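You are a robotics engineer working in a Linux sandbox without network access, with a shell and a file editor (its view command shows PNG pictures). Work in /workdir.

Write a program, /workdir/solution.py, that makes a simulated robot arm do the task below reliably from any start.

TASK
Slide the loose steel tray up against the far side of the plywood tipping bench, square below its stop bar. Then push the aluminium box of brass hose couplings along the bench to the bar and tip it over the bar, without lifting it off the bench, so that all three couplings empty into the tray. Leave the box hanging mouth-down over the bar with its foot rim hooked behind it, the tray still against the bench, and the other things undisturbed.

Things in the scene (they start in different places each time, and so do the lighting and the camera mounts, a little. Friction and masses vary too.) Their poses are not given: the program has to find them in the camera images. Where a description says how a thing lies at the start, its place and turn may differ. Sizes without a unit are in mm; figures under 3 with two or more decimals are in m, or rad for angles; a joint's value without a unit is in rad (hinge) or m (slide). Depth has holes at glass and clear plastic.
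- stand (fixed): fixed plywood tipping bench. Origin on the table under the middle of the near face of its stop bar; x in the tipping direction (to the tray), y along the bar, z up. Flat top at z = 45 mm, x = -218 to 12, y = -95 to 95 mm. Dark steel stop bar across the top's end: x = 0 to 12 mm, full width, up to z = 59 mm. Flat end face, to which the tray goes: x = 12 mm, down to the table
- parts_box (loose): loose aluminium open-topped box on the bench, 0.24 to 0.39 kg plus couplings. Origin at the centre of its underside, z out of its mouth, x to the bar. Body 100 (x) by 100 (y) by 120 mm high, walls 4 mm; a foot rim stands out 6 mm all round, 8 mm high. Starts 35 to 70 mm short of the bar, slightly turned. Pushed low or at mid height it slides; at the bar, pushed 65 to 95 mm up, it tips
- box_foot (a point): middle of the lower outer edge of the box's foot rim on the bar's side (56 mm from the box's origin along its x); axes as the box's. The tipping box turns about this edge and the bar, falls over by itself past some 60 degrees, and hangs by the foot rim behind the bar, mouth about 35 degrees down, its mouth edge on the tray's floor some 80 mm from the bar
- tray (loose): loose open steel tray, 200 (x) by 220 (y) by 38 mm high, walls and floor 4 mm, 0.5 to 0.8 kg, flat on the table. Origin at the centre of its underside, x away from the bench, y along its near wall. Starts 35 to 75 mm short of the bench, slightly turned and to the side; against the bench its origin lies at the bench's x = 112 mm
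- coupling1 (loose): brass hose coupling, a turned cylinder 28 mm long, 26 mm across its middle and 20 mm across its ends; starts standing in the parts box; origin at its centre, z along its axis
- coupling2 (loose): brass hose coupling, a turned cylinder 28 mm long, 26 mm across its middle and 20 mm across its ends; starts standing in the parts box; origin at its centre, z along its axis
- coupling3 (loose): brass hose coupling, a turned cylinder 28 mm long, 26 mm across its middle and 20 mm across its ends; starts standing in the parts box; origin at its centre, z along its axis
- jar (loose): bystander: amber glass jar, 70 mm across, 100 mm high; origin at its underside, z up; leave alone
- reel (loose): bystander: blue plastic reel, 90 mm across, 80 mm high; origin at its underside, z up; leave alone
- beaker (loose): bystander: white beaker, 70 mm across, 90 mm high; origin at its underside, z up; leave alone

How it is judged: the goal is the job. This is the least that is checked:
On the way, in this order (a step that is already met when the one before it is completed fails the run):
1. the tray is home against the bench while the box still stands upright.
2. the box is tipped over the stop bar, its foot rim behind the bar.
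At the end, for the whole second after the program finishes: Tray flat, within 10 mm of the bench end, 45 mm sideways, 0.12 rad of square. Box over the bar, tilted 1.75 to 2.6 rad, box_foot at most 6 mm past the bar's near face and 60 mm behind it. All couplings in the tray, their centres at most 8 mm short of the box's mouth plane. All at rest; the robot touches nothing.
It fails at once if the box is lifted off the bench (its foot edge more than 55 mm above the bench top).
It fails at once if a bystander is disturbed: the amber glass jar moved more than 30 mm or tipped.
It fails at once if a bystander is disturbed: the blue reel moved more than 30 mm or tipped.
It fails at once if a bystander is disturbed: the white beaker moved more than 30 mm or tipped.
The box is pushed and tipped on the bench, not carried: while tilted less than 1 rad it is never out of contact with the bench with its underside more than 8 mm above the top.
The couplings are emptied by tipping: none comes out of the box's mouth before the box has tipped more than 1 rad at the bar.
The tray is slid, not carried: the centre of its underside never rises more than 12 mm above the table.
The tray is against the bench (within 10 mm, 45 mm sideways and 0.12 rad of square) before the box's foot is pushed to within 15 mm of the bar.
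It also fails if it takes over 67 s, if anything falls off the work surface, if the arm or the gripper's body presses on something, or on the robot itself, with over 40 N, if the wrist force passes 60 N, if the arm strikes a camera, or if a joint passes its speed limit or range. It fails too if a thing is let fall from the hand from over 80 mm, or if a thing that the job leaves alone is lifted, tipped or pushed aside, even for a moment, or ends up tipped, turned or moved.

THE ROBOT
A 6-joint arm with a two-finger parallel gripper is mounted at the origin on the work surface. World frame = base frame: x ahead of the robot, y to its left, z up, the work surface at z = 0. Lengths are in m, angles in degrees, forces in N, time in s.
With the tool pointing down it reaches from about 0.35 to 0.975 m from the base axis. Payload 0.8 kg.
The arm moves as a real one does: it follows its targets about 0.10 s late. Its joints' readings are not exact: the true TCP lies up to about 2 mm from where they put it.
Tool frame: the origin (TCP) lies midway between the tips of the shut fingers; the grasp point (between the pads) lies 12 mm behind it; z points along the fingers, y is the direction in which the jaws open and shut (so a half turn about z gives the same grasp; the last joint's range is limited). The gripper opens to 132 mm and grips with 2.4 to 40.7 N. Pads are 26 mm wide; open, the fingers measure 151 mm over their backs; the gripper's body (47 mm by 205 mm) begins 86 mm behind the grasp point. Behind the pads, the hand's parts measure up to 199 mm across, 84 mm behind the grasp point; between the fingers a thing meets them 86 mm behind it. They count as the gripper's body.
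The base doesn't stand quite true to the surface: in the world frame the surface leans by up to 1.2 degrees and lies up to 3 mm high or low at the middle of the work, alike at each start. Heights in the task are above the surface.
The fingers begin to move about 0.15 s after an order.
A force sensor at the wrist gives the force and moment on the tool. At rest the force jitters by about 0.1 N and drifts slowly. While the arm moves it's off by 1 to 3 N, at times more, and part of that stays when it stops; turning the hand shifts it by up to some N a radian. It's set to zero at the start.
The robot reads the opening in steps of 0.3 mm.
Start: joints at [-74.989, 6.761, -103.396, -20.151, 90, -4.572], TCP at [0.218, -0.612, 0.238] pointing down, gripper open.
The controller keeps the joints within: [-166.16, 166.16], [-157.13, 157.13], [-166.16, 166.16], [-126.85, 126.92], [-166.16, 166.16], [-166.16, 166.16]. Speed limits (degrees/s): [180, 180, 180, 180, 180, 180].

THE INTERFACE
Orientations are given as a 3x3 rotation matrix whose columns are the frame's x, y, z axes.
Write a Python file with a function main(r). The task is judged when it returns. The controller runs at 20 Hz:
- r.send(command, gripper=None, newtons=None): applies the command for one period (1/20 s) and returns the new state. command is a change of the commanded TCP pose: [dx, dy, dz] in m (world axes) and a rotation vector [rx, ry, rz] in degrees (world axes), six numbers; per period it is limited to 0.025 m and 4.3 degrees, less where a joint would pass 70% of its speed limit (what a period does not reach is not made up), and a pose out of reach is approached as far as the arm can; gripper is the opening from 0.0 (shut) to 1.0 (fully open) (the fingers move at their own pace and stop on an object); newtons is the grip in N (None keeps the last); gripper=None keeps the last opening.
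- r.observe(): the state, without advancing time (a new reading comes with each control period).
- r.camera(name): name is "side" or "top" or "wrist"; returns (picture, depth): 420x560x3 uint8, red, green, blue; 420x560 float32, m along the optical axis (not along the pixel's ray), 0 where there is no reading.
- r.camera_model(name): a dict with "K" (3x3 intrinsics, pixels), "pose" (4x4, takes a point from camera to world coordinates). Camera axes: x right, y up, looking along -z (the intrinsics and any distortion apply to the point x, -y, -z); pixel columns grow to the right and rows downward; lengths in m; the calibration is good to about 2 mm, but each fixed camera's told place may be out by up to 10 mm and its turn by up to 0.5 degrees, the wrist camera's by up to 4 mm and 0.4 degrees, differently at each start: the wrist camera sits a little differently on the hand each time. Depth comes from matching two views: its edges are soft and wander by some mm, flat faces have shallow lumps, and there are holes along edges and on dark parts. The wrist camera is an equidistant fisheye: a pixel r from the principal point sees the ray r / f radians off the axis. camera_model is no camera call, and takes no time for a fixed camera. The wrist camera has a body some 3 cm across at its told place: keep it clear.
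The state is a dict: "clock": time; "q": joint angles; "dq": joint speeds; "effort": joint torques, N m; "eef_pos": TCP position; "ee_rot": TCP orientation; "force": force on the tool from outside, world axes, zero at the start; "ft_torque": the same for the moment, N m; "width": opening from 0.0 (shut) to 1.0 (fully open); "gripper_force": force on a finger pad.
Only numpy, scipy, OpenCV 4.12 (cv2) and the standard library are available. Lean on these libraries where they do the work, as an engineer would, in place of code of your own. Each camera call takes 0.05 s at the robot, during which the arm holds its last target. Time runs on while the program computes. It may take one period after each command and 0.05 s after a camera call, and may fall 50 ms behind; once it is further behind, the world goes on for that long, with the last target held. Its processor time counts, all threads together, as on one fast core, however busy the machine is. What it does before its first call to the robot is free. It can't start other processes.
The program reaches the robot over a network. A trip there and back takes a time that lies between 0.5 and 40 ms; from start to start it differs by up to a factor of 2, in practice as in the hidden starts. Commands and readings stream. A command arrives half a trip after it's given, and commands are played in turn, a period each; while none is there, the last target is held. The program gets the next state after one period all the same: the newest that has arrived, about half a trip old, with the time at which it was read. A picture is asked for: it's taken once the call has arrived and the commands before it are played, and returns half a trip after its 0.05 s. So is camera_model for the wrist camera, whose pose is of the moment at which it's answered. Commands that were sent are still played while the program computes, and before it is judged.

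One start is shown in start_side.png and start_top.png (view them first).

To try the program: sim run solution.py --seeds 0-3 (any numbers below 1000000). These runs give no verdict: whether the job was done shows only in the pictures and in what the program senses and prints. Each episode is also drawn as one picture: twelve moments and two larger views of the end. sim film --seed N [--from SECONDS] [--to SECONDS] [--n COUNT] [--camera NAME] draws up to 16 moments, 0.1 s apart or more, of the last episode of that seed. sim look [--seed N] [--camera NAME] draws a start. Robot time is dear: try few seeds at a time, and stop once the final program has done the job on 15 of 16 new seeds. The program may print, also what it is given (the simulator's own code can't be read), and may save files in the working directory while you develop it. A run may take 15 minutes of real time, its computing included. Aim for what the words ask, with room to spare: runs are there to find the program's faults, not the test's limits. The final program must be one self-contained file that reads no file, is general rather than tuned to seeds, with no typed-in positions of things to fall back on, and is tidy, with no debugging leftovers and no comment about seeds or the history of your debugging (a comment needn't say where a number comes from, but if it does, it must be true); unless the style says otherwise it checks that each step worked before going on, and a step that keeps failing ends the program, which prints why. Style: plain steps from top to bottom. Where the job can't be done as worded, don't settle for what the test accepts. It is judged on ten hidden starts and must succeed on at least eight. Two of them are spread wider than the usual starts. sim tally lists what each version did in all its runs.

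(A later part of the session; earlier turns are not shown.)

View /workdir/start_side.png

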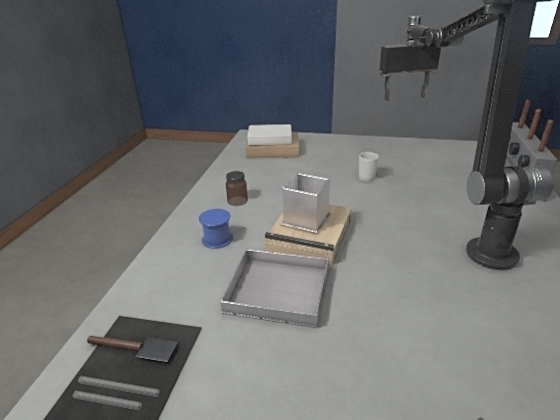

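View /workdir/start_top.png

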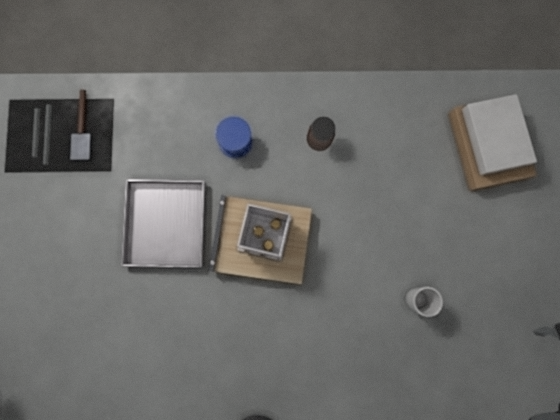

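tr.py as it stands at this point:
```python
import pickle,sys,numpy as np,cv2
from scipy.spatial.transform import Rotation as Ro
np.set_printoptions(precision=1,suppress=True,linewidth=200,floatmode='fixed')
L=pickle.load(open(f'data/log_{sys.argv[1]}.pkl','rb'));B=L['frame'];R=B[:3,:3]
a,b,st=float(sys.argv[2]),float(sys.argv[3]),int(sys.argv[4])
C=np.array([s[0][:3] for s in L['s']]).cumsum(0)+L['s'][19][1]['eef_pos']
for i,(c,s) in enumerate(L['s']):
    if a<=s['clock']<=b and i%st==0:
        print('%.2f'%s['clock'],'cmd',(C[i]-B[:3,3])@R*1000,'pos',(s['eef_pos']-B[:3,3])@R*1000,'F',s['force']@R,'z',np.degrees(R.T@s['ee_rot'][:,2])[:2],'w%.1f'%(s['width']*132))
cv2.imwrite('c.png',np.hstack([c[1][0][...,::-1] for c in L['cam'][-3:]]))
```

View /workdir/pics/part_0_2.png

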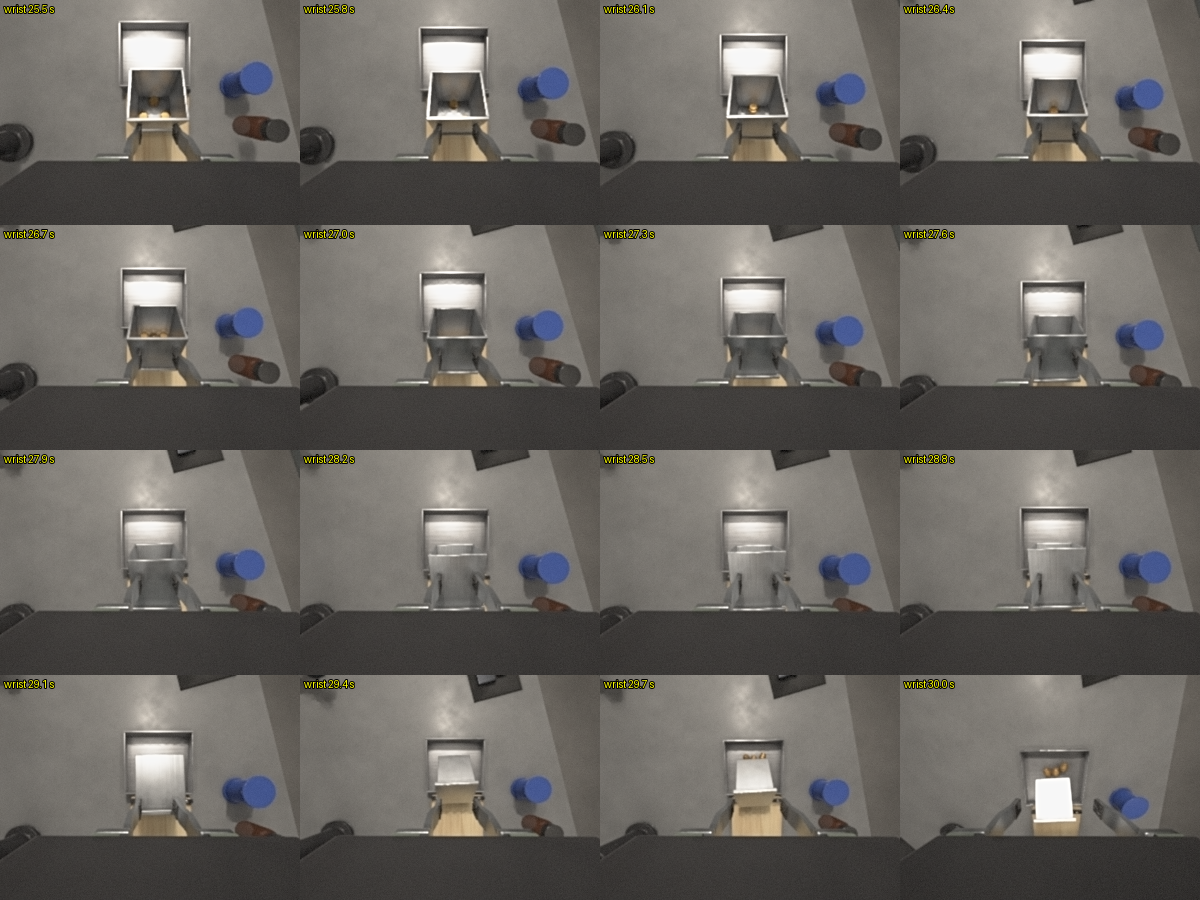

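```bash
cd /workdir; python3 - <<'E'
t=open('tail.txt').read()
t=t[:t.index('# ---------------------------------------------------------------- the job')]
t+='''# ---------------------------------------------------------------- the job

def outward_yaw(arm):
    """Hand yaw with the jaws along the bench and the wrist camera on the side away from the base."""
    return np.sign(arm.frame[:2, 1] @ arm.frame[:2, 3]) * np.pi / 2


def go_above(arm):
    """Open the hand and hold the wrist camera over the stop bar."""
    yaw = outward_yaw(arm)
    arm.jaws(JAW_RANGE)
    arm.move(hand(0.02, -CAMERA_OFFSET * np.sin(yaw), 0.30, yaw))
    arm.wait(0.8)


def look(arm):
    """Colours and places in the bench's frame of the wrist camera's points."""
    picture, points, valid = capture(arm.r, "wrist")
    return picture[valid], apply(np.linalg.inv(arm.frame), points[valid])


def slide_tray(arm, tray):
    """Pinch the tray's far wall, line the tray up and slide it until it meets the bench."""
    yaw = outward_yaw(arm)
    at_wall = pose(tray[0], tray[1], yaw=tray[2]) @ hand(TRAY_SIZE[0] / 2, 0.0, 0.014, yaw)
    arm.jaws(0.050)
    arm.move(pose(z=0.06) @ at_wall)
    arm.wait(0.4)
    arm.move(at_wall, speed=0.06, limit=12.0)
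    arm.wait(0.6)
    arm.jaws(0.0, newtons=25.0)
    arm.wait(0.6)
    print('grip',arm.state['width']*JAW_RANGE,arm.state['gripper_force'])
    home = hand(TRAY_HOME_X + TRAY_SIZE[0] / 2, 0.0, arm.position()[2], yaw)
    arm.move(pose(x=0.012) @ home, speed=0.03, limit=25.0)
    print(arm.push(-0.040, 0.015, arm.force(), 8.0), arm.position())
    arm.wait(0.2)
    # The arm springs forward as the grip lets go, so the jaws open wide to clear the wall.
    arm.jaws(0.085)
    arm.wait(0.9)
    arm.shift(z=0.10, speed=0.12)


PUSH_HEIGHT = 0.040
TIP_HEIGHTS = (0.072, 0.100)
LEAN = np.radians(15)
LEAD = PAD_HALF * np.cos(LEAN)


def fingertips(x, y, height):
    """Hand pose that puts the leading corners of the fingertips at x and a height above the bench."""
    return hand(x, y, BENCH_TOP + height, 0.0, LEAN) @ pose(x=-PAD_HALF)


def push_box(arm, box):
    start = box[0] - BOX_HALF - 0.022
    arm.jaws(0.055)
    arm.move(fingertips(start - 0.01, box[1], 0.17))
    arm.move(fingertips(start, box[1], PUSH_HEIGHT), speed=0.10, limit=12.0)
    rest = arm.wait(0.6)
    at_bar = -BOX_FOOT - BOX_HALF
    hit = arm.push(at_bar + 0.030 - start, 0.020, rest, 8.0)
    back = arm.position()[0] + LEAD
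    print(hit, back)
    arm.move(fingertips(at_bar - 0.012, box[1], PUSH_HEIGHT), speed=0.05)
    return back


def tip_box(arm, back, y):
    depth = BOX_FOOT + BOX_HALF
    back=-depth
    arm.move(fingertips(back - 0.012, y, TIP_HEIGHTS[0]), speed=0.06)
    arm.wait(0.2)
    look(arm)
    arm.move(fingertips(back + 0.006, y, TIP_HEIGHTS[0]), speed=0.03)
    for tilt, height in np.linspace((0.0, TIP_HEIGHTS[0]), (np.radians(72), TIP_HEIGHTS[1]), 80):
        c, s = np.cos(tilt), np.sin(tilt)
        arm.step(fingertips(0.006 - depth * c + (height - RIM_HEIGHT) * s, y, depth * s + height * c))
    arm.shift(z=0.07, speed=0.1)


def main(r):
    arm = Arm(r)
    arm.frame = find_bench_roughly(r)
    go_above(arm)
    _, points, valid = capture(r, "wrist")
    arm.frame = find_bench(points, valid, arm.frame)
    p = apply(np.linalg.inv(arm.frame), points[valid])
    tray, box = find_tray(p), find_box(p)
    print(arm.frame[:3,3],tray,box)
    slide_tray(arm, tray)
    go_above(arm)
    _, p = look(arm)
    tray, box = find_tray(p), find_box(p)
    print(tray,box)
    back = push_box(arm, box)
    tip_box(arm, back, box[1])
    go_above(arm)
    print(find_tray(look(arm)[1]))
    arm.move(hand(0.24, 0, 0.15, 0.0, -0.55))
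    arm.wait(0.8)
    print(find_tray(look(arm)[1]))
'''
open('tail.txt','w').write(t)
E
cat head.txt tail.txt wrap.txt > dev.py; sim run dev.py --seeds 1,4,0
```

```text
seed 1: ran (38.8 s, 0.33 s of it while the program computed)
  peaks (forces smoothed over 0.04 s; joint_speed as a share of its limit): {'wrist_N': 12.0, 'joint_speed': 0.48}
  printed:
    [0.5965 0.0749 0.0017] [ 0.1595 -0.0036 -0.0397] [-0.1044 -0.0154 -0.0015]
    grip 0.003812180746561886 25.013482868671417
    True [0.2102 0.0048 0.0217]
    [ 0.1108  0.0016 -0.0135] [-0.1045 -0.0149 -0.003 ]
    True -0.10526340161062231
    [ 0.111   0.0015 -0.012 ]
    [ 0.1118  0.0004 -0.0138]
    log 364337
seed 4: ran (38.35 s, 0.33 s of it while the program computed)
  peaks (forces smoothed over 0.04 s; joint_speed as a share of its limit): {'wrist_N': 14.86, 'joint_speed': 0.49}
  printed:
    [ 0.6198 -0.0954 -0.0025] [ 0.1717 -0.0053 -0.0973] [-0.0925  0.0013 -0.0039]
    grip 0.003812180746561886 25.009113550186157
    True [0.2135 0.0059 0.0189]
    [0.1119 0.0038 0.0065] [-0.0927  0.001  -0.0008]
    True -0.10290490769656764
    [0.1122 0.004  0.0058]
    [0.1158 0.0023 0.0045]
    log 366193
seed 0: ran (39.01 s, 0.34 s of it while the program computed)
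  peaks (forces smoothed over 0.04 s; joint_speed as a share of its limit): {'wrist_N': 15.52, 'joint_speed': 0.55}
  printed:
    [ 0.4761 -0.0357  0.0043] [0.1785 0.0133 0.0713] [-0.1024  0.0137 -0.1439]
    grip 0.003812180746561886 24.96753841638565
    True [0.2135 0.0072 0.0212]
    [0.1105 0.0044 0.004 ] [-0.1026  0.0141 -0.1357]
    True -0.10248647552223551
    [0.1105 0.0045 0.0042]
    [ 0.117  -0.0002  0.0035]
    log 387018
seed 0 drawn, picture: /workdir/pics/film_12_0.png
seed 1 drawn, picture: /workdir/pics/film_12_1.png
seed 4 drawn, picture: /workdir/pics/film_12_4.png
3 run
```

```bash
cd /workdir; cat > ends.py <<'E'
import pickle,sys,numpy as np,cv2
rows=[]
for k in sys.argv[1:]:
    L=pickle.load(open(f'data/log_{k}.pkl','rb'))
    rows.append(np.hstack([c[1][0][...,::-1] for c in L['cam'][-3:]]))
cv2.imwrite('c.png',np.vstack(rows))
E
python3 tr.py 387018 6 35 4;python3 tr.py 366193 20 35 4; python3 ends.py 364337 366193 387018
```

View /workdir/c.png

```text
6.01 cmd [261.5  23.0  87.4] pos [236.7  27.4 105.3] F [-0.2  1.4  0.1] z [-0.3 -0.6] w50.1
6.21 cmd [276.3  20.2  74.0] pos [265.3  23.4  79.6] F [-1.3  1.4 -0.3] z [-0.4 -0.7] w50.1
6.41 cmd [276.3  20.2  74.0] pos [270.5  21.4  76.6] F [-1.1  1.4  0.0] z [-0.4 -0.9] w50.1
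6.61 cmd [276.3  20.2  74.0] pos [270.9  21.6  76.6] F [-0.9  1.5 -0.2] z [-0.3 -0.9] w50.1
6.81 cmd [276.3  20.2  67.8] pos [271.7  20.7  76.5] F [-1.0  1.5  0.1] z [-0.1 -1.0] w50.1
7.01 cmd [276.3  20.2  52.9] pos [273.4  18.1  68.1] F [-1.0  1.3  0.5] z [ 0.0 -1.3] w50.1
7.21 cmd [276.3  20.2  35.1] pos [271.4  20.5  48.1] F [-0.9  1.7 -0.1] z [-0.2 -1.0] w50.1
7.41 cmd [276.3  20.2  20.2] pos [271.0  21.8  30.0] F [-0.8  1.8 -0.0] z [-0.3 -0.8] w50.1
7.61 cmd [276.3  20.2  14.0] pos [270.8  22.2  18.4] F [-0.8  1.5 -0.4] z [-0.3 -0.8] w50.1
7.81 cmd [276.3  20.2  14.0] pos [271.0  21.9  16.8] F [-0.7  1.3 -0.1] z [-0.2 -0.9] w50.1
8.01 cmd [276.3  20.2  14.0] pos [271.0  21.8  16.8] F [-0.9  1.4  0.2] z [-0.2 -0.9] w50.1
8.21 cmd [276.3  20.2  14.0] pos [271.0  21.9  16.8] F [-0.8  1.4  0.2] z [-0.2 -0.9] w50.1
8.41 cmd [276.3  20.2  14.0] pos [271.0  21.9  16.8] F [-1.1  1.5  0.2] z [-0.2 -0.9] w47.7
8.61 cmd [276.3  20.2  14.0] pos [276.0  24.2  17.5] F [ 2.4  1.6 -2.0] z [ 0.8 -0.3] w10.9
8.81 cmd [276.3  20.2  14.0] pos [277.1  25.4  17.5] F [3.7 2.8 0.3] z [ 0.7 -0.4] w3.8
9.01 cmd [275.4  19.9  14.1] pos [276.1  24.7  17.5] F [3.9 2.2 0.8] z [ 0.5 -0.6] w3.8
9.21 cmd [271.7  18.5  14.3] pos [276.1  24.7  17.5] F [4.8 1.1 0.6] z [ 0.6 -0.6] w3.8
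9.41 cmd [265.8  16.3  14.7] pos [276.0  24.7  17.5] F [7.0 2.5 3.3] z [ 1.2 -0.2] w3.8
9.61 cmd [258.4  13.6  15.2] pos [269.9  22.6  17.5] F [6.6 2.3 3.9] z [ 1.1 -0.2] w3.8
9.81 cmd [250.2  10.5  15.7] pos [261.8  19.9  17.6] F [6.5 2.8 3.4] z [ 1.0 -0.2] w3.8
10.01 cmd [241.9   7.4  16.2] pos [253.0  16.8  17.6] F [6.6 3.4 2.5] z [ 0.9 -0.2] w3.8
10.21 cmd [234.3   4.6  16.7] pos [244.3  13.8  17.7] F [6.2 3.4 2.5] z [ 0.8 -0.2] w3.8
10.41 cmd [227.9   2.2  17.1] pos [236.5  11.1  17.7] F [6.2 3.2 2.6] z [ 0.7 -0.2] w3.8
10.61 cmd [223.6   0.6  17.4] pos [230.6   9.0  17.7] F [5.6 2.5 2.2] z [ 0.6 -0.2] w3.8
10.81 cmd [222.0   0.0  17.5] pos [227.2   7.8  17.8] F [5.6 2.8 2.3] z [ 0.6 -0.2] w3.8
11.01 cmd [219.0   0.0  17.5] pos [224.7   7.2  17.8] F [5.7 2.1 1.6] z [ 0.5 -0.2] w3.8
11.21 cmd [216.0  -0.0  17.5] pos [221.4   6.8  17.8] F [5.8 2.1 1.3] z [ 0.5 -0.2] w3.8
11.41 cmd [213.0  -0.0  17.5] pos [218.2   6.6  17.8] F [5.4 1.6 1.3] z [ 0.5 -0.3] w3.8
11.61 cmd [210.0  -0.0  17.5] pos [215.1   6.5  17.9] F [5.5 1.8 1.6] z [ 0.4 -0.3] w3.8
11.81 cmd [207.0  -0.0  17.5] pos [213.4   6.9  17.8] F [6.7 1.3 0.7] z [ 0.7 -0.2] w3.8
12.01 cmd [204.0  -0.0  17.5] pos [213.3   7.2  18.1] F [ 9.7 -2.0 -3.6] z [ 1.2 -0.1] w3.8
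12.21 cmd [201.0  -0.0  17.5] pos [213.4   7.2  19.3] F [11.3 -2.2 -3.2] z [ 1.7 -0.0] w3.8
12.41 cmd [198.0  -0.0  17.5] pos [213.5   7.2  20.5] F [12.9 -2.2 -3.3] z [2.2 0.0] w3.8
12.61 cmd [196.5  -0.0  17.5] pos [213.6   7.2  21.7] F [14.0 -2.7 -3.0] z [2.7 0.0] w4.1
12.81 cmd [196.5  -0.0  17.5] pos [213.6   7.3  21.8] F [14.4 -2.9 -3.1] z [ 2.8 -0.0] w4.1
13.01 cmd [196.5  -0.0  17.5] pos [204.0   7.7  17.7] F [ 7.0 -1.7 -3.3] z [ 1.0 -0.1] w23.1
13.21 cmd [196.5  -0.0  17.5] pos [184.5   2.9  14.8] F [-1.3  1.3 -0.4] z [-2.2 -1.0] w63.4
13.41 cmd [196.5  -0.0  17.5] pos [180.5  -0.6  17.0] F [-0.8  1.6 -0.2] z [-2.0 -1.1] w84.4
13.61 cmd [196.5  -0.0  17.5] pos [180.2  -1.3  18.1] F [-0.8  1.5 -0.2] z [-1.7 -1.1] w85.0
13.81 cmd [196.5  -0.0  25.7] pos [180.7  -0.4  19.2] F [-1.1  1.7 -0.4] z [-1.5 -1.0] w85.0
14.01 cmd [196.5  -0.0  54.4] pos [181.4   3.7  35.8] F [-1.1  1.6 -0.3] z [-1.2 -0.5] w85.0
14.21 cmd [196.5  -0.0  88.9] pos [182.2   3.9  68.6] F [-0.5  1.1 -0.0] z [-1.2 -0.6] w85.0
14.41 cmd [196.5  -0.0 113.7] pos [182.6   3.5 100.4] F [-0.9  0.8  0.0] z [-1.1 -0.7] w85.0
14.61 cmd [195.3   0.5 118.7] pos [185.9   2.4 116.9] F [-0.9  1.1  0.4] z [-0.7 -0.7] w85.0
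14.81 cmd [171.2  10.9 143.6] pos [182.8   6.1 131.3] F [0.4 0.9 0.2] z [-0.4 -0.9] w104.0
15.01 cmd [127.0  29.9 189.3] pos [150.0  20.6 170.5] F [-1.6  1.5 -1.1] z [-0.8 -1.3] w131.0
15.21 cmd [ 77.3  51.3 240.7] pos [103.6  41.5 222.3] F [-1.1  1.7 -0.0] z [-0.3 -1.4] w132.1
15.41 cmd [ 36.8  68.8 282.7] pos [ 52.4  64.6 264.3] F [-1.7  1.4  0.3] z [-1.1 -1.0] w132.1
15.61 cmd [ 20.0  76.0 300.0] pos [ 18.4  76.2 296.7] F [-0.8  1.0  0.7] z [-1.1 -1.2] w132.1
15.81 cmd [ 20.0  76.0 300.0] pos [ 13.8  79.5 300.9] F [-1.4  1.6 -0.1] z [-0.9 -0.8] w132.1
16.01 cmd [ 20.0  76.0 300.0] pos [ 14.1  78.6 302.8] F [-0.8  1.5  0.3] z [-0.5 -0.9] w132.1
16.21 cmd [ 20.0  76.0 300.0] pos [ 13.9  78.1 302.9] F [-0.9  1.4 -0.2] z [-0.5 -0.9] w132.1
16.41 cmd [ 20.0  76.0 300.0] pos [ 13.8  77.9 302.5] F [-0.9  1.6  0.0] z [-0.5 -0.8] w132.1
16.75 cmd [ 16.5  75.0 298.6] pos [ 13.9  77.7 302.4] F [-0.6  1.7 -0.1] z [-0.3 -0.8] w129.6
16.95 cmd [  2.4  71.0 292.8] pos [ 11.6  73.1 304.9] F [0.0 1.7 0.2] z [ 0.9 -1.7] w92.9
17.15 cmd [-20.2  64.5 283.6] pos [ -8.4  67.3 297.2] F [-0.3  2.1  0.5] z [ 1.8 -2.5] w57.7
17.35 cmd [-48.7  56.4 272.0] pos [-37.1  59.8 286.7] F [-1.2  1.6 -0.6] z [ 3.0 -3.5] w55.0
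17.55 cmd [-80.5  47.3 259.1] pos [-67.8  51.0 276.2] F [-0.9  1.9 -1.1] z [ 5.2 -4.3] w55.0
17.75 cmd [-112.9   38.1  246.0] pos [-100.9   41.6  262.8] F [-2.2  1.7 -0.3] z [ 7.7 -4.3] w55.0
17.95 cmd [-143.3   29.4  233.6] pos [-132.3   36.1  242.8] F [-1.3  2.2  0.2] z [10.3 -3.0] w55.0
18.15 cmd [-169.2   22.1  223.0] pos [-162.0   27.7  230.6] F [-3.1  1.8 -0.6] z [12.4 -2.2] w55.0
18.35 cmd [-187.9   16.7  215.4] pos [-188.3   22.1  221.1] F [-2.9  0.8  0.1] z [13.9 -1.2] w55.0
18.55 cmd [-196.8   14.2  211.8] pos [-203.0   18.2  215.2] F [-3.4  1.3 -0.2] z [14.7 -0.4] w55.0
18.75 cmd [-196.8   14.1  206.8] pos [-204.8   16.3  213.5] F [-3.1  0.9 -0.3] z [15.3 -0.3] w55.0
18.95 cmd [-195.4   14.1  188.4] pos [-205.1   11.4  208.8] F [-2.9  0.4  0.4] z [15.2 -1.0] w55.0
19.15 cmd [-193.3   14.1  161.5] pos [-202.0   14.5  180.8] F [-3.6  0.8 -0.0] z [15.4 -0.5] w55.0
19.35 cmd [-191.1   14.1  131.8] pos [-199.8   14.6  151.7] F [-3.5  0.8 -1.3] z [15.4 -0.5] w55.0
19.55 cmd [-189.0   14.1  104.8] pos [-197.6   14.5  122.6] F [-3.2  0.8 -0.8] z [15.4 -0.4] w55.0
19.75 cmd [-187.6   14.1   86.4] pos [-195.9   14.5   99.0] F [-3.3  1.1 -0.5] z [15.5 -0.4] w55.0
19.95 cmd [-187.2   14.1   81.6] pos [-194.0   15.4   85.8] F [-3.4  1.0 -0.5] z [15.6 -0.3] w55.0
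20.15 cmd [-187.2   14.1   81.6] pos [-193.3   15.1   84.9] F [-3.1  0.6 -0.1] z [15.6 -0.4] w55.0
20.35 cmd [-187.2   14.1   81.6] pos [-192.9   15.6   84.4] F [-3.2  0.8 -0.4] z [15.6 -0.4] w55.0
20.55 cmd [-186.2   14.1   81.6] pos [-192.7   15.8   84.2] F [-3.2  0.6 -0.5] z [15.6 -0.4] w55.0
20.75 cmd [-182.2   14.1   81.6] pos [-189.7   16.2   83.2] F [-3.2  1.0 -0.4] z [15.7 -0.2] w55.0
20.95 cmd [-178.2   14.1   81.6] pos [-185.6   16.5   82.2] F [-3.2  1.0 -0.5] z [15.7 -0.1] w55.0
21.15 cmd [-174.2   14.1   81.6] pos [-181.7   16.0   83.3] F [-3.0  0.6 -0.4] z [15.7 -0.3] w55.0
21.35 cmd [-170.2   14.1   81.6] pos [-177.8   15.9   83.9] F [-3.3  0.8 -0.2] z [15.6 -0.3] w55.0
21.55 cmd [-166.2   14.1   81.6] pos [-173.8   15.9   84.1] F [-3.0  1.2 -0.6] z [15.6 -0.3] w55.0
21.75 cmd [-162.2   14.1   81.6] pos [-171.0   16.0   84.2] F [-3.0  0.9 -0.4] z [15.4 -0.3] w55.0
21.95 cmd [-158.2   14.1   81.6] pos [-170.8   16.1   84.4] F [-6.0 -0.1 -0.6] z [14.8 -0.3] w55.0
22.15 cmd [-154.2   14.1   81.6] pos [-164.2   15.9   84.2] F [-5.9 -0.2 -1.1] z [15.3 -0.3] w55.0
22.35 cmd [-150.2   14.1   81.6] pos [-158.7   15.9   84.1] F [-5.6 -0.2 -0.9] z [15.5 -0.3] w55.0
22.55 cmd [-146.2   14.1   81.6] pos [-154.1   15.9   84.1] F [-6.0 -0.3 -1.2] z [15.5 -0.3] w55.0
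22.75 cmd [-142.2   14.1   81.6] pos [-149.9   15.9   84.1] F [-5.7 -0.4 -1.1] z [15.6 -0.3] w55.0
22.95 cmd [-138.2   14.1   81.6] pos [-145.9   15.9   84.1] F [-5.7 -0.2 -0.9] z [15.6 -0.3] w55.0
23.15 cmd [-134.2   14.1   81.6] pos [-141.9   16.0   84.1] F [-5.6 -0.3 -1.0] z [15.6 -0.3] w55.0
23.35 cmd [-130.2   14.1   81.6] pos [-139.9   16.1   84.1] F [-6.6  0.3 -0.1] z [15.2 -0.3] w55.0
23.55 cmd [-126.2   14.1   81.6] pos [-136.7   16.2   84.1] F [-7.2  0.5  0.7] z [15.0 -0.3] w55.0
23.75 cmd [-122.2   14.1   81.6] pos [-133.1   16.2   84.1] F [-7.7  1.0  1.2] z [14.9 -0.2] w55.0
23.95 cmd [-118.2   14.1   81.6] pos [-129.5   16.2   84.1] F [-8.0  0.4  1.6] z [14.8 -0.2] w55.0
24.15 cmd [-114.2   14.1   81.6] pos [-125.9   16.2   84.1] F [-8.2  0.7  2.3] z [14.7 -0.2] w55.0
24.35 cmd [-110.2   14.1   81.6] pos [-122.2   16.2   84.1] F [-8.5  0.6  2.5] z [14.7 -0.2] w55.0
24.55 cmd [-106.2   14.1   81.6] pos [-118.4   16.2   84.0] F [-8.3  0.8  2.4] z [14.6 -0.2] w55.0
24.75 cmd [-102.2   14.1   81.6] pos [-115.1   16.1   84.1] F [-9.0  1.3  2.6] z [14.4 -0.2] w55.0
24.95 cmd [-98.2  14.1  81.6] pos [-115.1   16.1   84.2] F [-11.1   1.7   3.6] z [13.7 -0.2] w55.0
25.15 cmd [-101.7   14.1   81.6] pos [-115.0   16.1   84.3] F [-12.2   1.9   4.0] z [13.3 -0.2] w55.0
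25.35 cmd [-115.8   14.1   81.6] pos [-115.2   16.6   84.2] F [-7.9 -1.7 -0.7] z [14.7 -0.4] w55.0
25.55 cmd [-128.4   14.1   81.6] pos [-119.1   21.5   80.2] F [-3.5  1.0 -1.4] z [16.4  0.2] w55.0
25.75 cmd [-130.6   14.1   84.4] pos [-131.2   17.5   83.2] F [-3.1  1.0  0.2] z [16.0 -0.2] w55.0
25.95 cmd [-130.6   14.1   99.8] pos [-135.1   18.0   90.1] F [-2.7  0.5 -0.4] z [16.0  0.0] w55.0
26.15 cmd [-130.6   14.1  112.9] pos [-136.1   15.7  109.3] F [-3.4  0.5 -0.6] z [15.7 -0.3] w55.0
26.35 cmd [-130.6   14.1  113.6] pos [-135.7   15.7  116.2] F [-3.2  0.6 -0.6] z [15.6 -0.4] w55.0
26.62 cmd [-127.7   14.1  113.6] pos [-135.6   16.2  115.7] F [-3.4  1.0 -0.7] z [15.6 -0.3] w55.0
26.82 cmd [-119.3   14.1  113.6] pos [-132.5   14.9  117.5] F [-3.9  1.4 -0.7] z [15.5 -0.5] w55.0
27.02 cmd [-112.9   14.1  113.6] pos [-122.9   12.5  119.8] F [-3.3  0.4 -0.3] z [15.5 -0.7] w55.0
27.23 cmd [-110.4   14.1  117.7] pos [-115.7   14.9  117.6] F [-3.7  0.4 -1.2] z [15.3 -0.3] w55.0
27.43 cmd [-105.8   14.1  125.5] pos [-115.8   17.1  122.6] F [-3.3  0.8 -0.3] z [15.7 -0.4] w55.0
27.62 cmd [-100.5   14.1  133.0] pos [-113.0   19.6  127.5] F [-5.5  0.3 -1.3] z [15.1  0.1] w55.0
27.82 cmd [-94.7  14.1 140.1] pos [-105.5   18.7  136.0] F [-5.3  2.0 -1.3] z [15.3  0.0] w55.0
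28.02 cmd [-88.4  14.1 146.8] pos [-97.5  16.9 144.7] F [-4.8  1.4 -1.1] z [15.5 -0.2] w55.0
28.23 cmd [-81.5  14.1 152.9] pos [-90.2  15.7 152.5] F [-4.9  1.4 -1.3] z [15.7 -0.4] w55.0
28.43 cmd [-74.2  14.1 158.6] pos [-83.1  15.6 158.6] F [-5.0  1.1 -0.7] z [15.7 -0.4] w55.0
28.62 cmd [-66.4  14.1 163.7] pos [-75.7  15.6 164.0] F [-4.6  0.6 -1.3] z [15.7 -0.4] w55.0
28.82 cmd [-58.3  14.1 168.3] pos [-67.7  15.7 168.7] F [-5.1  1.0 -1.2] z [15.7 -0.4] w55.0
29.02 cmd [-49.7  14.1 172.2] pos [-59.4  15.8 172.9] F [-4.0  0.7 -0.5] z [15.7 -0.4] w55.0
29.23 cmd [-40.9  14.1 175.5] pos [-50.6  15.8 176.5] F [-5.0  0.8 -0.8] z [15.7 -0.4] w55.0
29.43 cmd [-31.8  14.1 178.2] pos [-40.7  15.8 179.7] F [-3.7  0.8 -0.1] z [15.9 -0.4] w55.0
29.62 cmd [-22.4  14.1 180.1] pos [-31.9  16.1 181.9] F [-3.7  0.6 -0.9] z [15.8 -0.3] w55.0
29.82 cmd [-12.8  14.1 181.4] pos [-22.9  16.3 183.1] F [-3.3  0.8 -0.3] z [15.7 -0.3] w55.0
30.02 cmd [ -3.1  14.1 182.0] pos [-13.6  16.1 184.7] F [-3.9  0.9 -0.4] z [15.6 -0.4] w55.0
30.23 cmd [  6.6  14.1 181.9] pos [ -3.7  15.8 186.3] F [-3.3  0.8 -0.5] z [15.7 -0.6] w55.0
30.43 cmd [ 16.5  14.1 181.1] pos [  6.4  15.7 185.4] F [-3.5  0.5 -0.2] z [15.7 -0.5] w55.0
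30.62 cmd [ 26.3  14.1 179.5] pos [ 16.2  15.5 183.8] F [-3.8  1.3 -0.3] z [15.7 -0.4] w55.0
30.82 cmd [ 36.1  14.1 177.2] pos [ 25.6  15.0 182.1] F [-3.2  0.8 -0.2] z [15.6 -0.4] w55.0
31.02 cmd [ 45.8  14.1 174.2] pos [ 35.5  14.3 180.4] F [-3.2  0.7 -0.7] z [15.6 -0.5] w55.0
31.23 cmd [ 48.2  14.1 181.6] pos [ 44.0  14.9 178.8] F [-3.2  0.4 -0.5] z [15.6 -0.5] w55.0
31.43 cmd [ 48.2  14.1 208.3] pos [ 46.4  21.3 188.0] F [-3.8  1.1 -1.0] z [15.5  0.6] w55.0
31.62 cmd [ 48.2  14.1 235.1] pos [ 47.0  19.6 218.6] F [-2.9  1.1 -0.1] z [15.6  0.3] w55.0
31.82 cmd [ 48.2  14.1 243.3] pos [ 47.1  18.4 240.3] F [-2.2  0.6 -0.3] z [15.6  0.1] w55.0
32.02 cmd [ 47.4  15.8 244.9] pos [ 43.8  18.0 243.7] F [-2.9  1.0 -0.6] z [15.5 -0.1] w64.8
32.23 cmd [ 45.3  20.5 249.2] pos [ 40.7  18.3 251.4] F [-2.9  1.0 -0.9] z [14.9 -1.2] w104.3
32.42 cmd [ 42.1  27.4 255.6] pos [ 36.5  21.0 261.3] F [-3.4  1.1 -0.4] z [13.6 -2.8] w131.0
32.62 cmd [ 38.3  35.9 263.3] pos [ 33.0  28.9 268.6] F [-2.5  1.0 -0.1] z [11.7 -3.8] w132.1
32.83 cmd [ 34.1  45.0 271.7] pos [ 29.2  38.0 276.9] F [-2.4  0.8 -0.1] z [ 9.3 -4.5] w132.1
33.02 cmd [ 29.9  54.2 280.1] pos [ 25.1  49.3 281.5] F [-1.7  1.7 -0.4] z [ 6.7 -4.2] w132.1
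33.23 cmd [ 26.1  62.6 287.8] pos [ 20.9  60.4 284.8] F [-0.9  0.8 -0.7] z [ 4.2 -3.2] w132.1
33.42 cmd [ 22.9  69.6 294.1] pos [ 17.7  68.1 292.3] F [-1.2  1.5  0.2] z [ 2.2 -2.4] w132.1
33.62 cmd [ 20.8  74.3 298.4] pos [ 15.1  74.0 297.8] F [-0.1  1.3 -0.1] z [ 0.8 -1.5] w132.1
33.83 cmd [ 20.0  76.0 300.0] pos [ 13.6  77.3 300.9] F [-0.7  0.8  0.3] z [ 0.1 -0.8] w132.1
34.02 cmd [ 20.0  76.0 300.0] pos [ 13.6  77.9 302.0] F [-1.1  1.4  0.0] z [-0.2 -0.8] w132.1
34.23 cmd [ 20.0  76.0 300.0] pos [ 14.3  77.9 302.5] F [-0.9  1.3 -0.2] z [-0.3 -0.8] w132.1
34.42 cmd [ 20.0  76.0 300.0] pos [ 14.6  78.0 302.6] F [-1.0  1.1 -0.2] z [-0.3 -0.8] w132.1
34.62 cmd [ 20.0  76.0 300.0] pos [ 14.6  78.0 302.7] F [-0.9  1.2 -0.0] z [-0.3 -0.8] w132.1
34.91 cmd [ 25.9  74.0 296.0] pos [ 15.3  77.1 302.8] F [-0.9  1.7  0.2] z [-0.5 -0.8] w132.1
20.14 cmd [-177.2    1.0   81.6] pos [-182.6    2.7   84.5] F [ 1.2 -1.4 -0.0] z [15.6 -0.4] w55.0
20.34 cmd [-175.2    1.0   81.6] pos [-182.8    3.2   84.0] F [ 0.7 -1.5  0.2] z [15.6 -0.4] w55.0
20.54 cmd [-171.2    1.0   81.6] pos [-181.2    4.0   82.9] F [ 0.4 -1.5  0.1] z [15.6 -0.3] w55.0
20.74 cmd [-167.2    1.0   81.6] pos [-176.0    3.9   81.9] F [ 0.4 -1.2  0.1] z [15.7 -0.2] w55.0
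20.94 cmd [-163.2    1.0   81.6] pos [-170.9    4.0   81.1] F [ 0.4 -1.0 -0.3] z [15.7 -0.1] w55.0
21.14 cmd [-159.2    1.0   81.6] pos [-166.7    3.2   83.1] F [ 0.7 -1.2  0.3] z [15.7 -0.3] w55.0
21.34 cmd [-155.2    1.0   81.6] pos [-162.6    3.1   83.9] F [ 0.8 -1.3 -0.1] z [15.6 -0.3] w55.0
21.54 cmd [-151.2    1.0   81.6] pos [-158.8    3.1   84.1] F [ 0.7 -1.1 -0.0] z [15.6 -0.3] w55.0
21.74 cmd [-147.2    1.0   81.6] pos [-155.2    3.2   84.1] F [ 0.5 -1.3  0.1] z [15.5 -0.3] w55.0
21.94 cmd [-143.2    1.0   81.6] pos [-155.3    3.5   84.3] F [ 0.2 -1.7  0.3] z [15.6 -0.5] w55.0
22.14 cmd [-139.2    1.0   81.6] pos [-155.1    4.1   84.1] F [-2.2 -1.6  0.5] z [14.8 -0.3] w55.0
22.34 cmd [-135.2    1.0   81.6] pos [-146.2    3.7   84.0] F [-1.9 -1.8  0.0] z [15.4 -0.3] w55.0
22.54 cmd [-131.2    1.0   81.6] pos [-140.7    3.4   84.0] F [-2.1 -1.5  0.2] z [15.3 -0.3] w55.0
22.74 cmd [-127.2    1.0   81.6] pos [-136.1    3.3   84.0] F [-2.6 -1.3  0.6] z [15.3 -0.3] w55.0
22.94 cmd [-123.2    1.0   81.6] pos [-132.2    3.3   84.0] F [-2.8 -1.8  0.5] z [15.2 -0.3] w55.0
23.14 cmd [-119.2    1.0   81.6] pos [-128.4    3.3   84.0] F [-2.7 -1.3  0.9] z [15.2 -0.3] w55.0
23.34 cmd [-115.2    1.0   81.6] pos [-124.6    3.4   84.0] F [-2.9 -1.4  1.0] z [15.2 -0.3] w55.0
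23.54 cmd [-111.2    1.0   81.6] pos [-120.8    3.4   84.0] F [-2.9 -1.4  1.0] z [15.2 -0.3] w55.0
23.74 cmd [-107.2    1.0   81.6] pos [-116.9    3.4   84.0] F [-3.4 -1.3  1.6] z [15.1 -0.3] w55.0
23.94 cmd [-103.2    1.0   81.6] pos [-115.7    3.3   84.1] F [-4.6 -1.3  2.1] z [14.7 -0.3] w55.0
24.14 cmd [-99.2   1.0  81.6] pos [-115.6    3.4   84.2] F [-6.3 -1.8  2.2] z [14.1 -0.3] w55.0
24.34 cmd [-96.7   1.0  81.6] pos [-115.5    3.0   84.4] F [-7.6 -2.9  1.6] z [13.5 -0.3] w55.0
24.54 cmd [-106.2    1.0   81.6] pos [-115.4    2.9   84.4] F [-6.9 -3.6  0.7] z [13.5 -0.3] w55.0
24.74 cmd [-120.5    1.0   81.6] pos [-116.0    4.6   84.1] F [-2.4 -4.1 -0.4] z [15.4 -0.4] w55.0
24.94 cmd [-130.1    1.0   81.6] pos [-120.4    7.0   82.3] F [ 0.6 -1.1 -0.3] z [16.4  0.0] w55.0
25.14 cmd [-130.6    1.0   87.5] pos [-128.4    4.0   84.6] F [ 1.1 -1.4  0.0] z [16.0 -0.1] w55.0
25.34 cmd [-130.6    1.0  104.0] pos [-133.1    5.1   92.2] F [ 0.9 -1.5 -1.2] z [15.9  0.2] w55.0
25.54 cmd [-130.6    1.0  113.6] pos [-135.8    2.5  112.2] F [ 0.4 -1.6  0.1] z [15.7 -0.4] w55.0
25.74 cmd [-130.6    1.0  113.6] pos [-134.7    3.1  115.7] F [ 1.1 -1.4 -0.2] z [15.7 -0.3] w55.0
26.02 cmd [-125.9    1.0  113.6] pos [-135.7    3.2  116.1] F [ 1.0 -1.5 -0.0] z [15.6 -0.3] w55.0
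26.23 cmd [-117.2    1.0  113.6] pos [-132.0    1.3  118.7] F [ 0.3 -1.1 -0.0] z [15.5 -0.6] w55.0
26.43 cmd [-112.6    1.0  113.6] pos [-120.5    0.7  118.8] F [ 0.6 -1.3  0.1] z [15.5 -0.6] w55.0
26.62 cmd [-109.3    1.0  119.7] pos [-118.1    2.6  118.4] F [ 0.5 -1.4 -0.0] z [15.5 -0.4] w55.0
26.82 cmd [-104.5    1.0  127.4] pos [-116.1    4.7  124.3] F [-0.0 -2.0 -1.1] z [15.2 -0.2] w55.0
27.02 cmd [-99.1   1.0 134.8] pos [-114.6    6.2  130.4] F [-1.8 -2.7 -0.8] z [15.0 -0.2] w55.0
27.23 cmd [-93.2   1.0 141.8] pos [-106.8    5.0  139.2] F [-2.7 -1.5  0.6] z [15.0 -0.2] w55.0
27.43 cmd [-86.7   1.0 148.4] pos [-99.6   4.7 146.3] F [-3.1 -0.2  0.9] z [14.9 -0.1] w55.0
27.62 cmd [-79.7   1.0 154.4] pos [-92.0   4.3 152.9] F [-3.7  0.5  1.8] z [14.9 -0.1] w55.0
27.82 cmd [-72.3   1.0 159.9] pos [-83.7   4.0 158.9] F [-3.3  0.8  2.7] z [15.0 -0.2] w55.0
28.02 cmd [-64.4   1.0 164.9] pos [-74.7   3.7 164.4] F [-2.4  1.0  1.8] z [15.3 -0.2] w55.0
28.23 cmd [-56.2   1.0 169.3] pos [-65.1   3.4 169.2] F [-1.9  0.6  1.6] z [15.6 -0.3] w55.0
28.43 cmd [-47.6   1.0 173.1] pos [-55.5   3.4 173.0] F [-0.7 -0.8  0.7] z [15.8 -0.3] w55.0
28.62 cmd [-38.6   1.0 176.2] pos [-45.9   2.8 177.3] F [ 0.1 -1.1  0.2] z [16.1 -0.4] w55.0
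28.82 cmd [-29.4   1.0 178.7] pos [-38.9   2.9 180.1] F [-0.4 -1.5 -0.2] z [15.7 -0.4] w55.0
29.02 cmd [-20.0   1.0 180.5] pos [-29.8   3.1 182.2] F [ 0.4 -1.5  0.2] z [15.7 -0.3] w55.0
29.23 cmd [-10.4   1.0 181.6] pos [-20.6   3.5 183.5] F [-0.2 -1.4 -0.0] z [15.7 -0.3] w55.0
29.43 cmd [ -0.7   1.0 182.1] pos [-10.9   3.1 184.6] F [ 0.5 -1.5  0.2] z [15.7 -0.3] w55.0
29.62 cmd [  9.1   1.0 181.8] pos [ -1.2   2.6 185.6] F [ 0.7 -1.5  0.2] z [15.7 -0.4] w55.0
29.82 cmd [ 18.9   1.0 180.7] pos [  8.7   1.9 186.7] F [ 0.3 -1.8  0.1] z [15.7 -0.6] w55.0
30.02 cmd [ 28.8   1.0 179.0] pos [ 18.5   1.0 188.1] F [-0.1 -1.4  0.5] z [15.6 -0.9] w55.0
30.23 cmd [ 38.5   1.0 176.5] pos [ 29.2   0.6 185.4] F [ 0.8 -1.7  0.7] z [15.8 -0.8] w55.0
30.43 cmd [ 48.2   1.0 173.3] pos [ 40.4   3.3 178.2] F [ 0.9 -1.6 -0.8] z [15.6 -0.3] w55.0
30.62 cmd [ 48.2   1.0 187.2] pos [ 47.5   4.4 176.8] F [ 1.1 -2.4  0.4] z [15.6 -0.1] w55.0
30.82 cmd [ 48.2   1.0 215.8] pos [ 40.5   6.7 193.6] F [ 0.2 -1.3  0.5] z [15.5  0.4] w55.0
31.02 cmd [ 48.2   1.0 239.5] pos [ 40.8   5.0 224.7] F [ 1.4 -0.8 -0.1] z [15.6  0.1] w55.0
31.23 cmd [ 48.1   1.2 243.5] pos [ 42.3   3.2 243.8] F [ 0.6 -1.7  0.6] z [15.6 -0.3] w55.0
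31.43 cmd [ 47.0   4.2 245.8] pos [ 43.7   4.4 246.6] F [ 0.9 -1.6 -0.5] z [15.5 -0.4] w74.1
31.62 cmd [ 44.5  10.7 250.7] pos [ 41.7   5.6 256.4] F [ 0.6 -1.4  0.3] z [14.7 -1.8] w114.6
31.82 cmd [ 41.2  19.6 257.4] pos [ 38.1  13.5 262.0] F [ 0.5 -1.7  0.2] z [13.2 -2.8] w131.8
32.02 cmd [ 37.2  30.1 265.3] pos [ 34.5  23.4 269.7] F [ 0.7 -1.8  0.2] z [11.2 -3.7] w132.1
32.23 cmd [ 33.0  41.3 273.8] pos [ 30.7  33.6 279.0] F [-0.0 -1.6  0.0] z [ 8.7 -4.5] w132.1
32.42 cmd [ 28.9  52.3 282.1] pos [ 26.8  45.0 287.5] F [ 0.4 -1.1 -0.2] z [ 6.2 -4.4] w132.1
32.62 cmd [ 25.2  62.1 289.5] pos [ 23.1  56.1 294.7] F [-0.2 -0.7  0.7] z [ 3.8 -3.8] w132.1
32.83 cmd [ 22.3  69.9 295.4] pos [ 19.9  67.4 297.3] F [ 0.4 -0.9  0.3] z [ 1.9 -2.5] w132.1
33.02 cmd [ 20.5  74.8 299.1] pos [ 17.7  75.8 298.7] F [-0.3 -0.9 -0.3] z [ 0.7 -1.3] w132.1
33.23 cmd [ 20.0  76.0 300.0] pos [ 16.2  78.7 301.6] F [-0.2 -0.8 -0.2] z [ 0.0 -0.8] w132.1
33.42 cmd [ 20.0  76.0 300.0] pos [ 15.4  78.6 302.3] F [ 0.1 -1.0 -0.4] z [-0.2 -0.8] w132.1
33.62 cmd [ 20.0  76.0 300.0] pos [ 15.1  78.3 302.8] F [-0.0 -0.9 -0.3] z [-0.3 -0.9] w132.1
33.83 cmd [ 20.0  76.0 300.0] pos [ 14.9  78.3 302.9] F [-0.1 -1.0 -0.1] z [-0.3 -0.9] w132.1
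34.11 cmd [ 20.4  75.9 299.7] pos [ 14.9  78.2 302.9] F [-0.1 -1.1 -0.3] z [-0.3 -0.9] w132.1
34.31 cmd [ 29.0  72.9 293.9] pos [ 15.6  76.3 303.0] F [-0.5 -1.0  0.2] z [-0.7 -0.8] w132.1
34.51 cmd [ 47.1  66.6 281.5] pos [ 28.5  71.8 291.9] F [-1.0 -1.4  0.3] z [-1.8  0.9] w132.1
34.71 cmd [ 72.3  57.9 264.3] pos [ 51.3  64.1 277.1] F [-0.3 -1.0  0.1] z [-4.3  2.8] w132.1
34.91 cmd [102.1  47.6 244.0] pos [ 79.2  54.5 258.0] F [-0.9 -0.4  0.2] z [-8.1  4.7] w132.1
```

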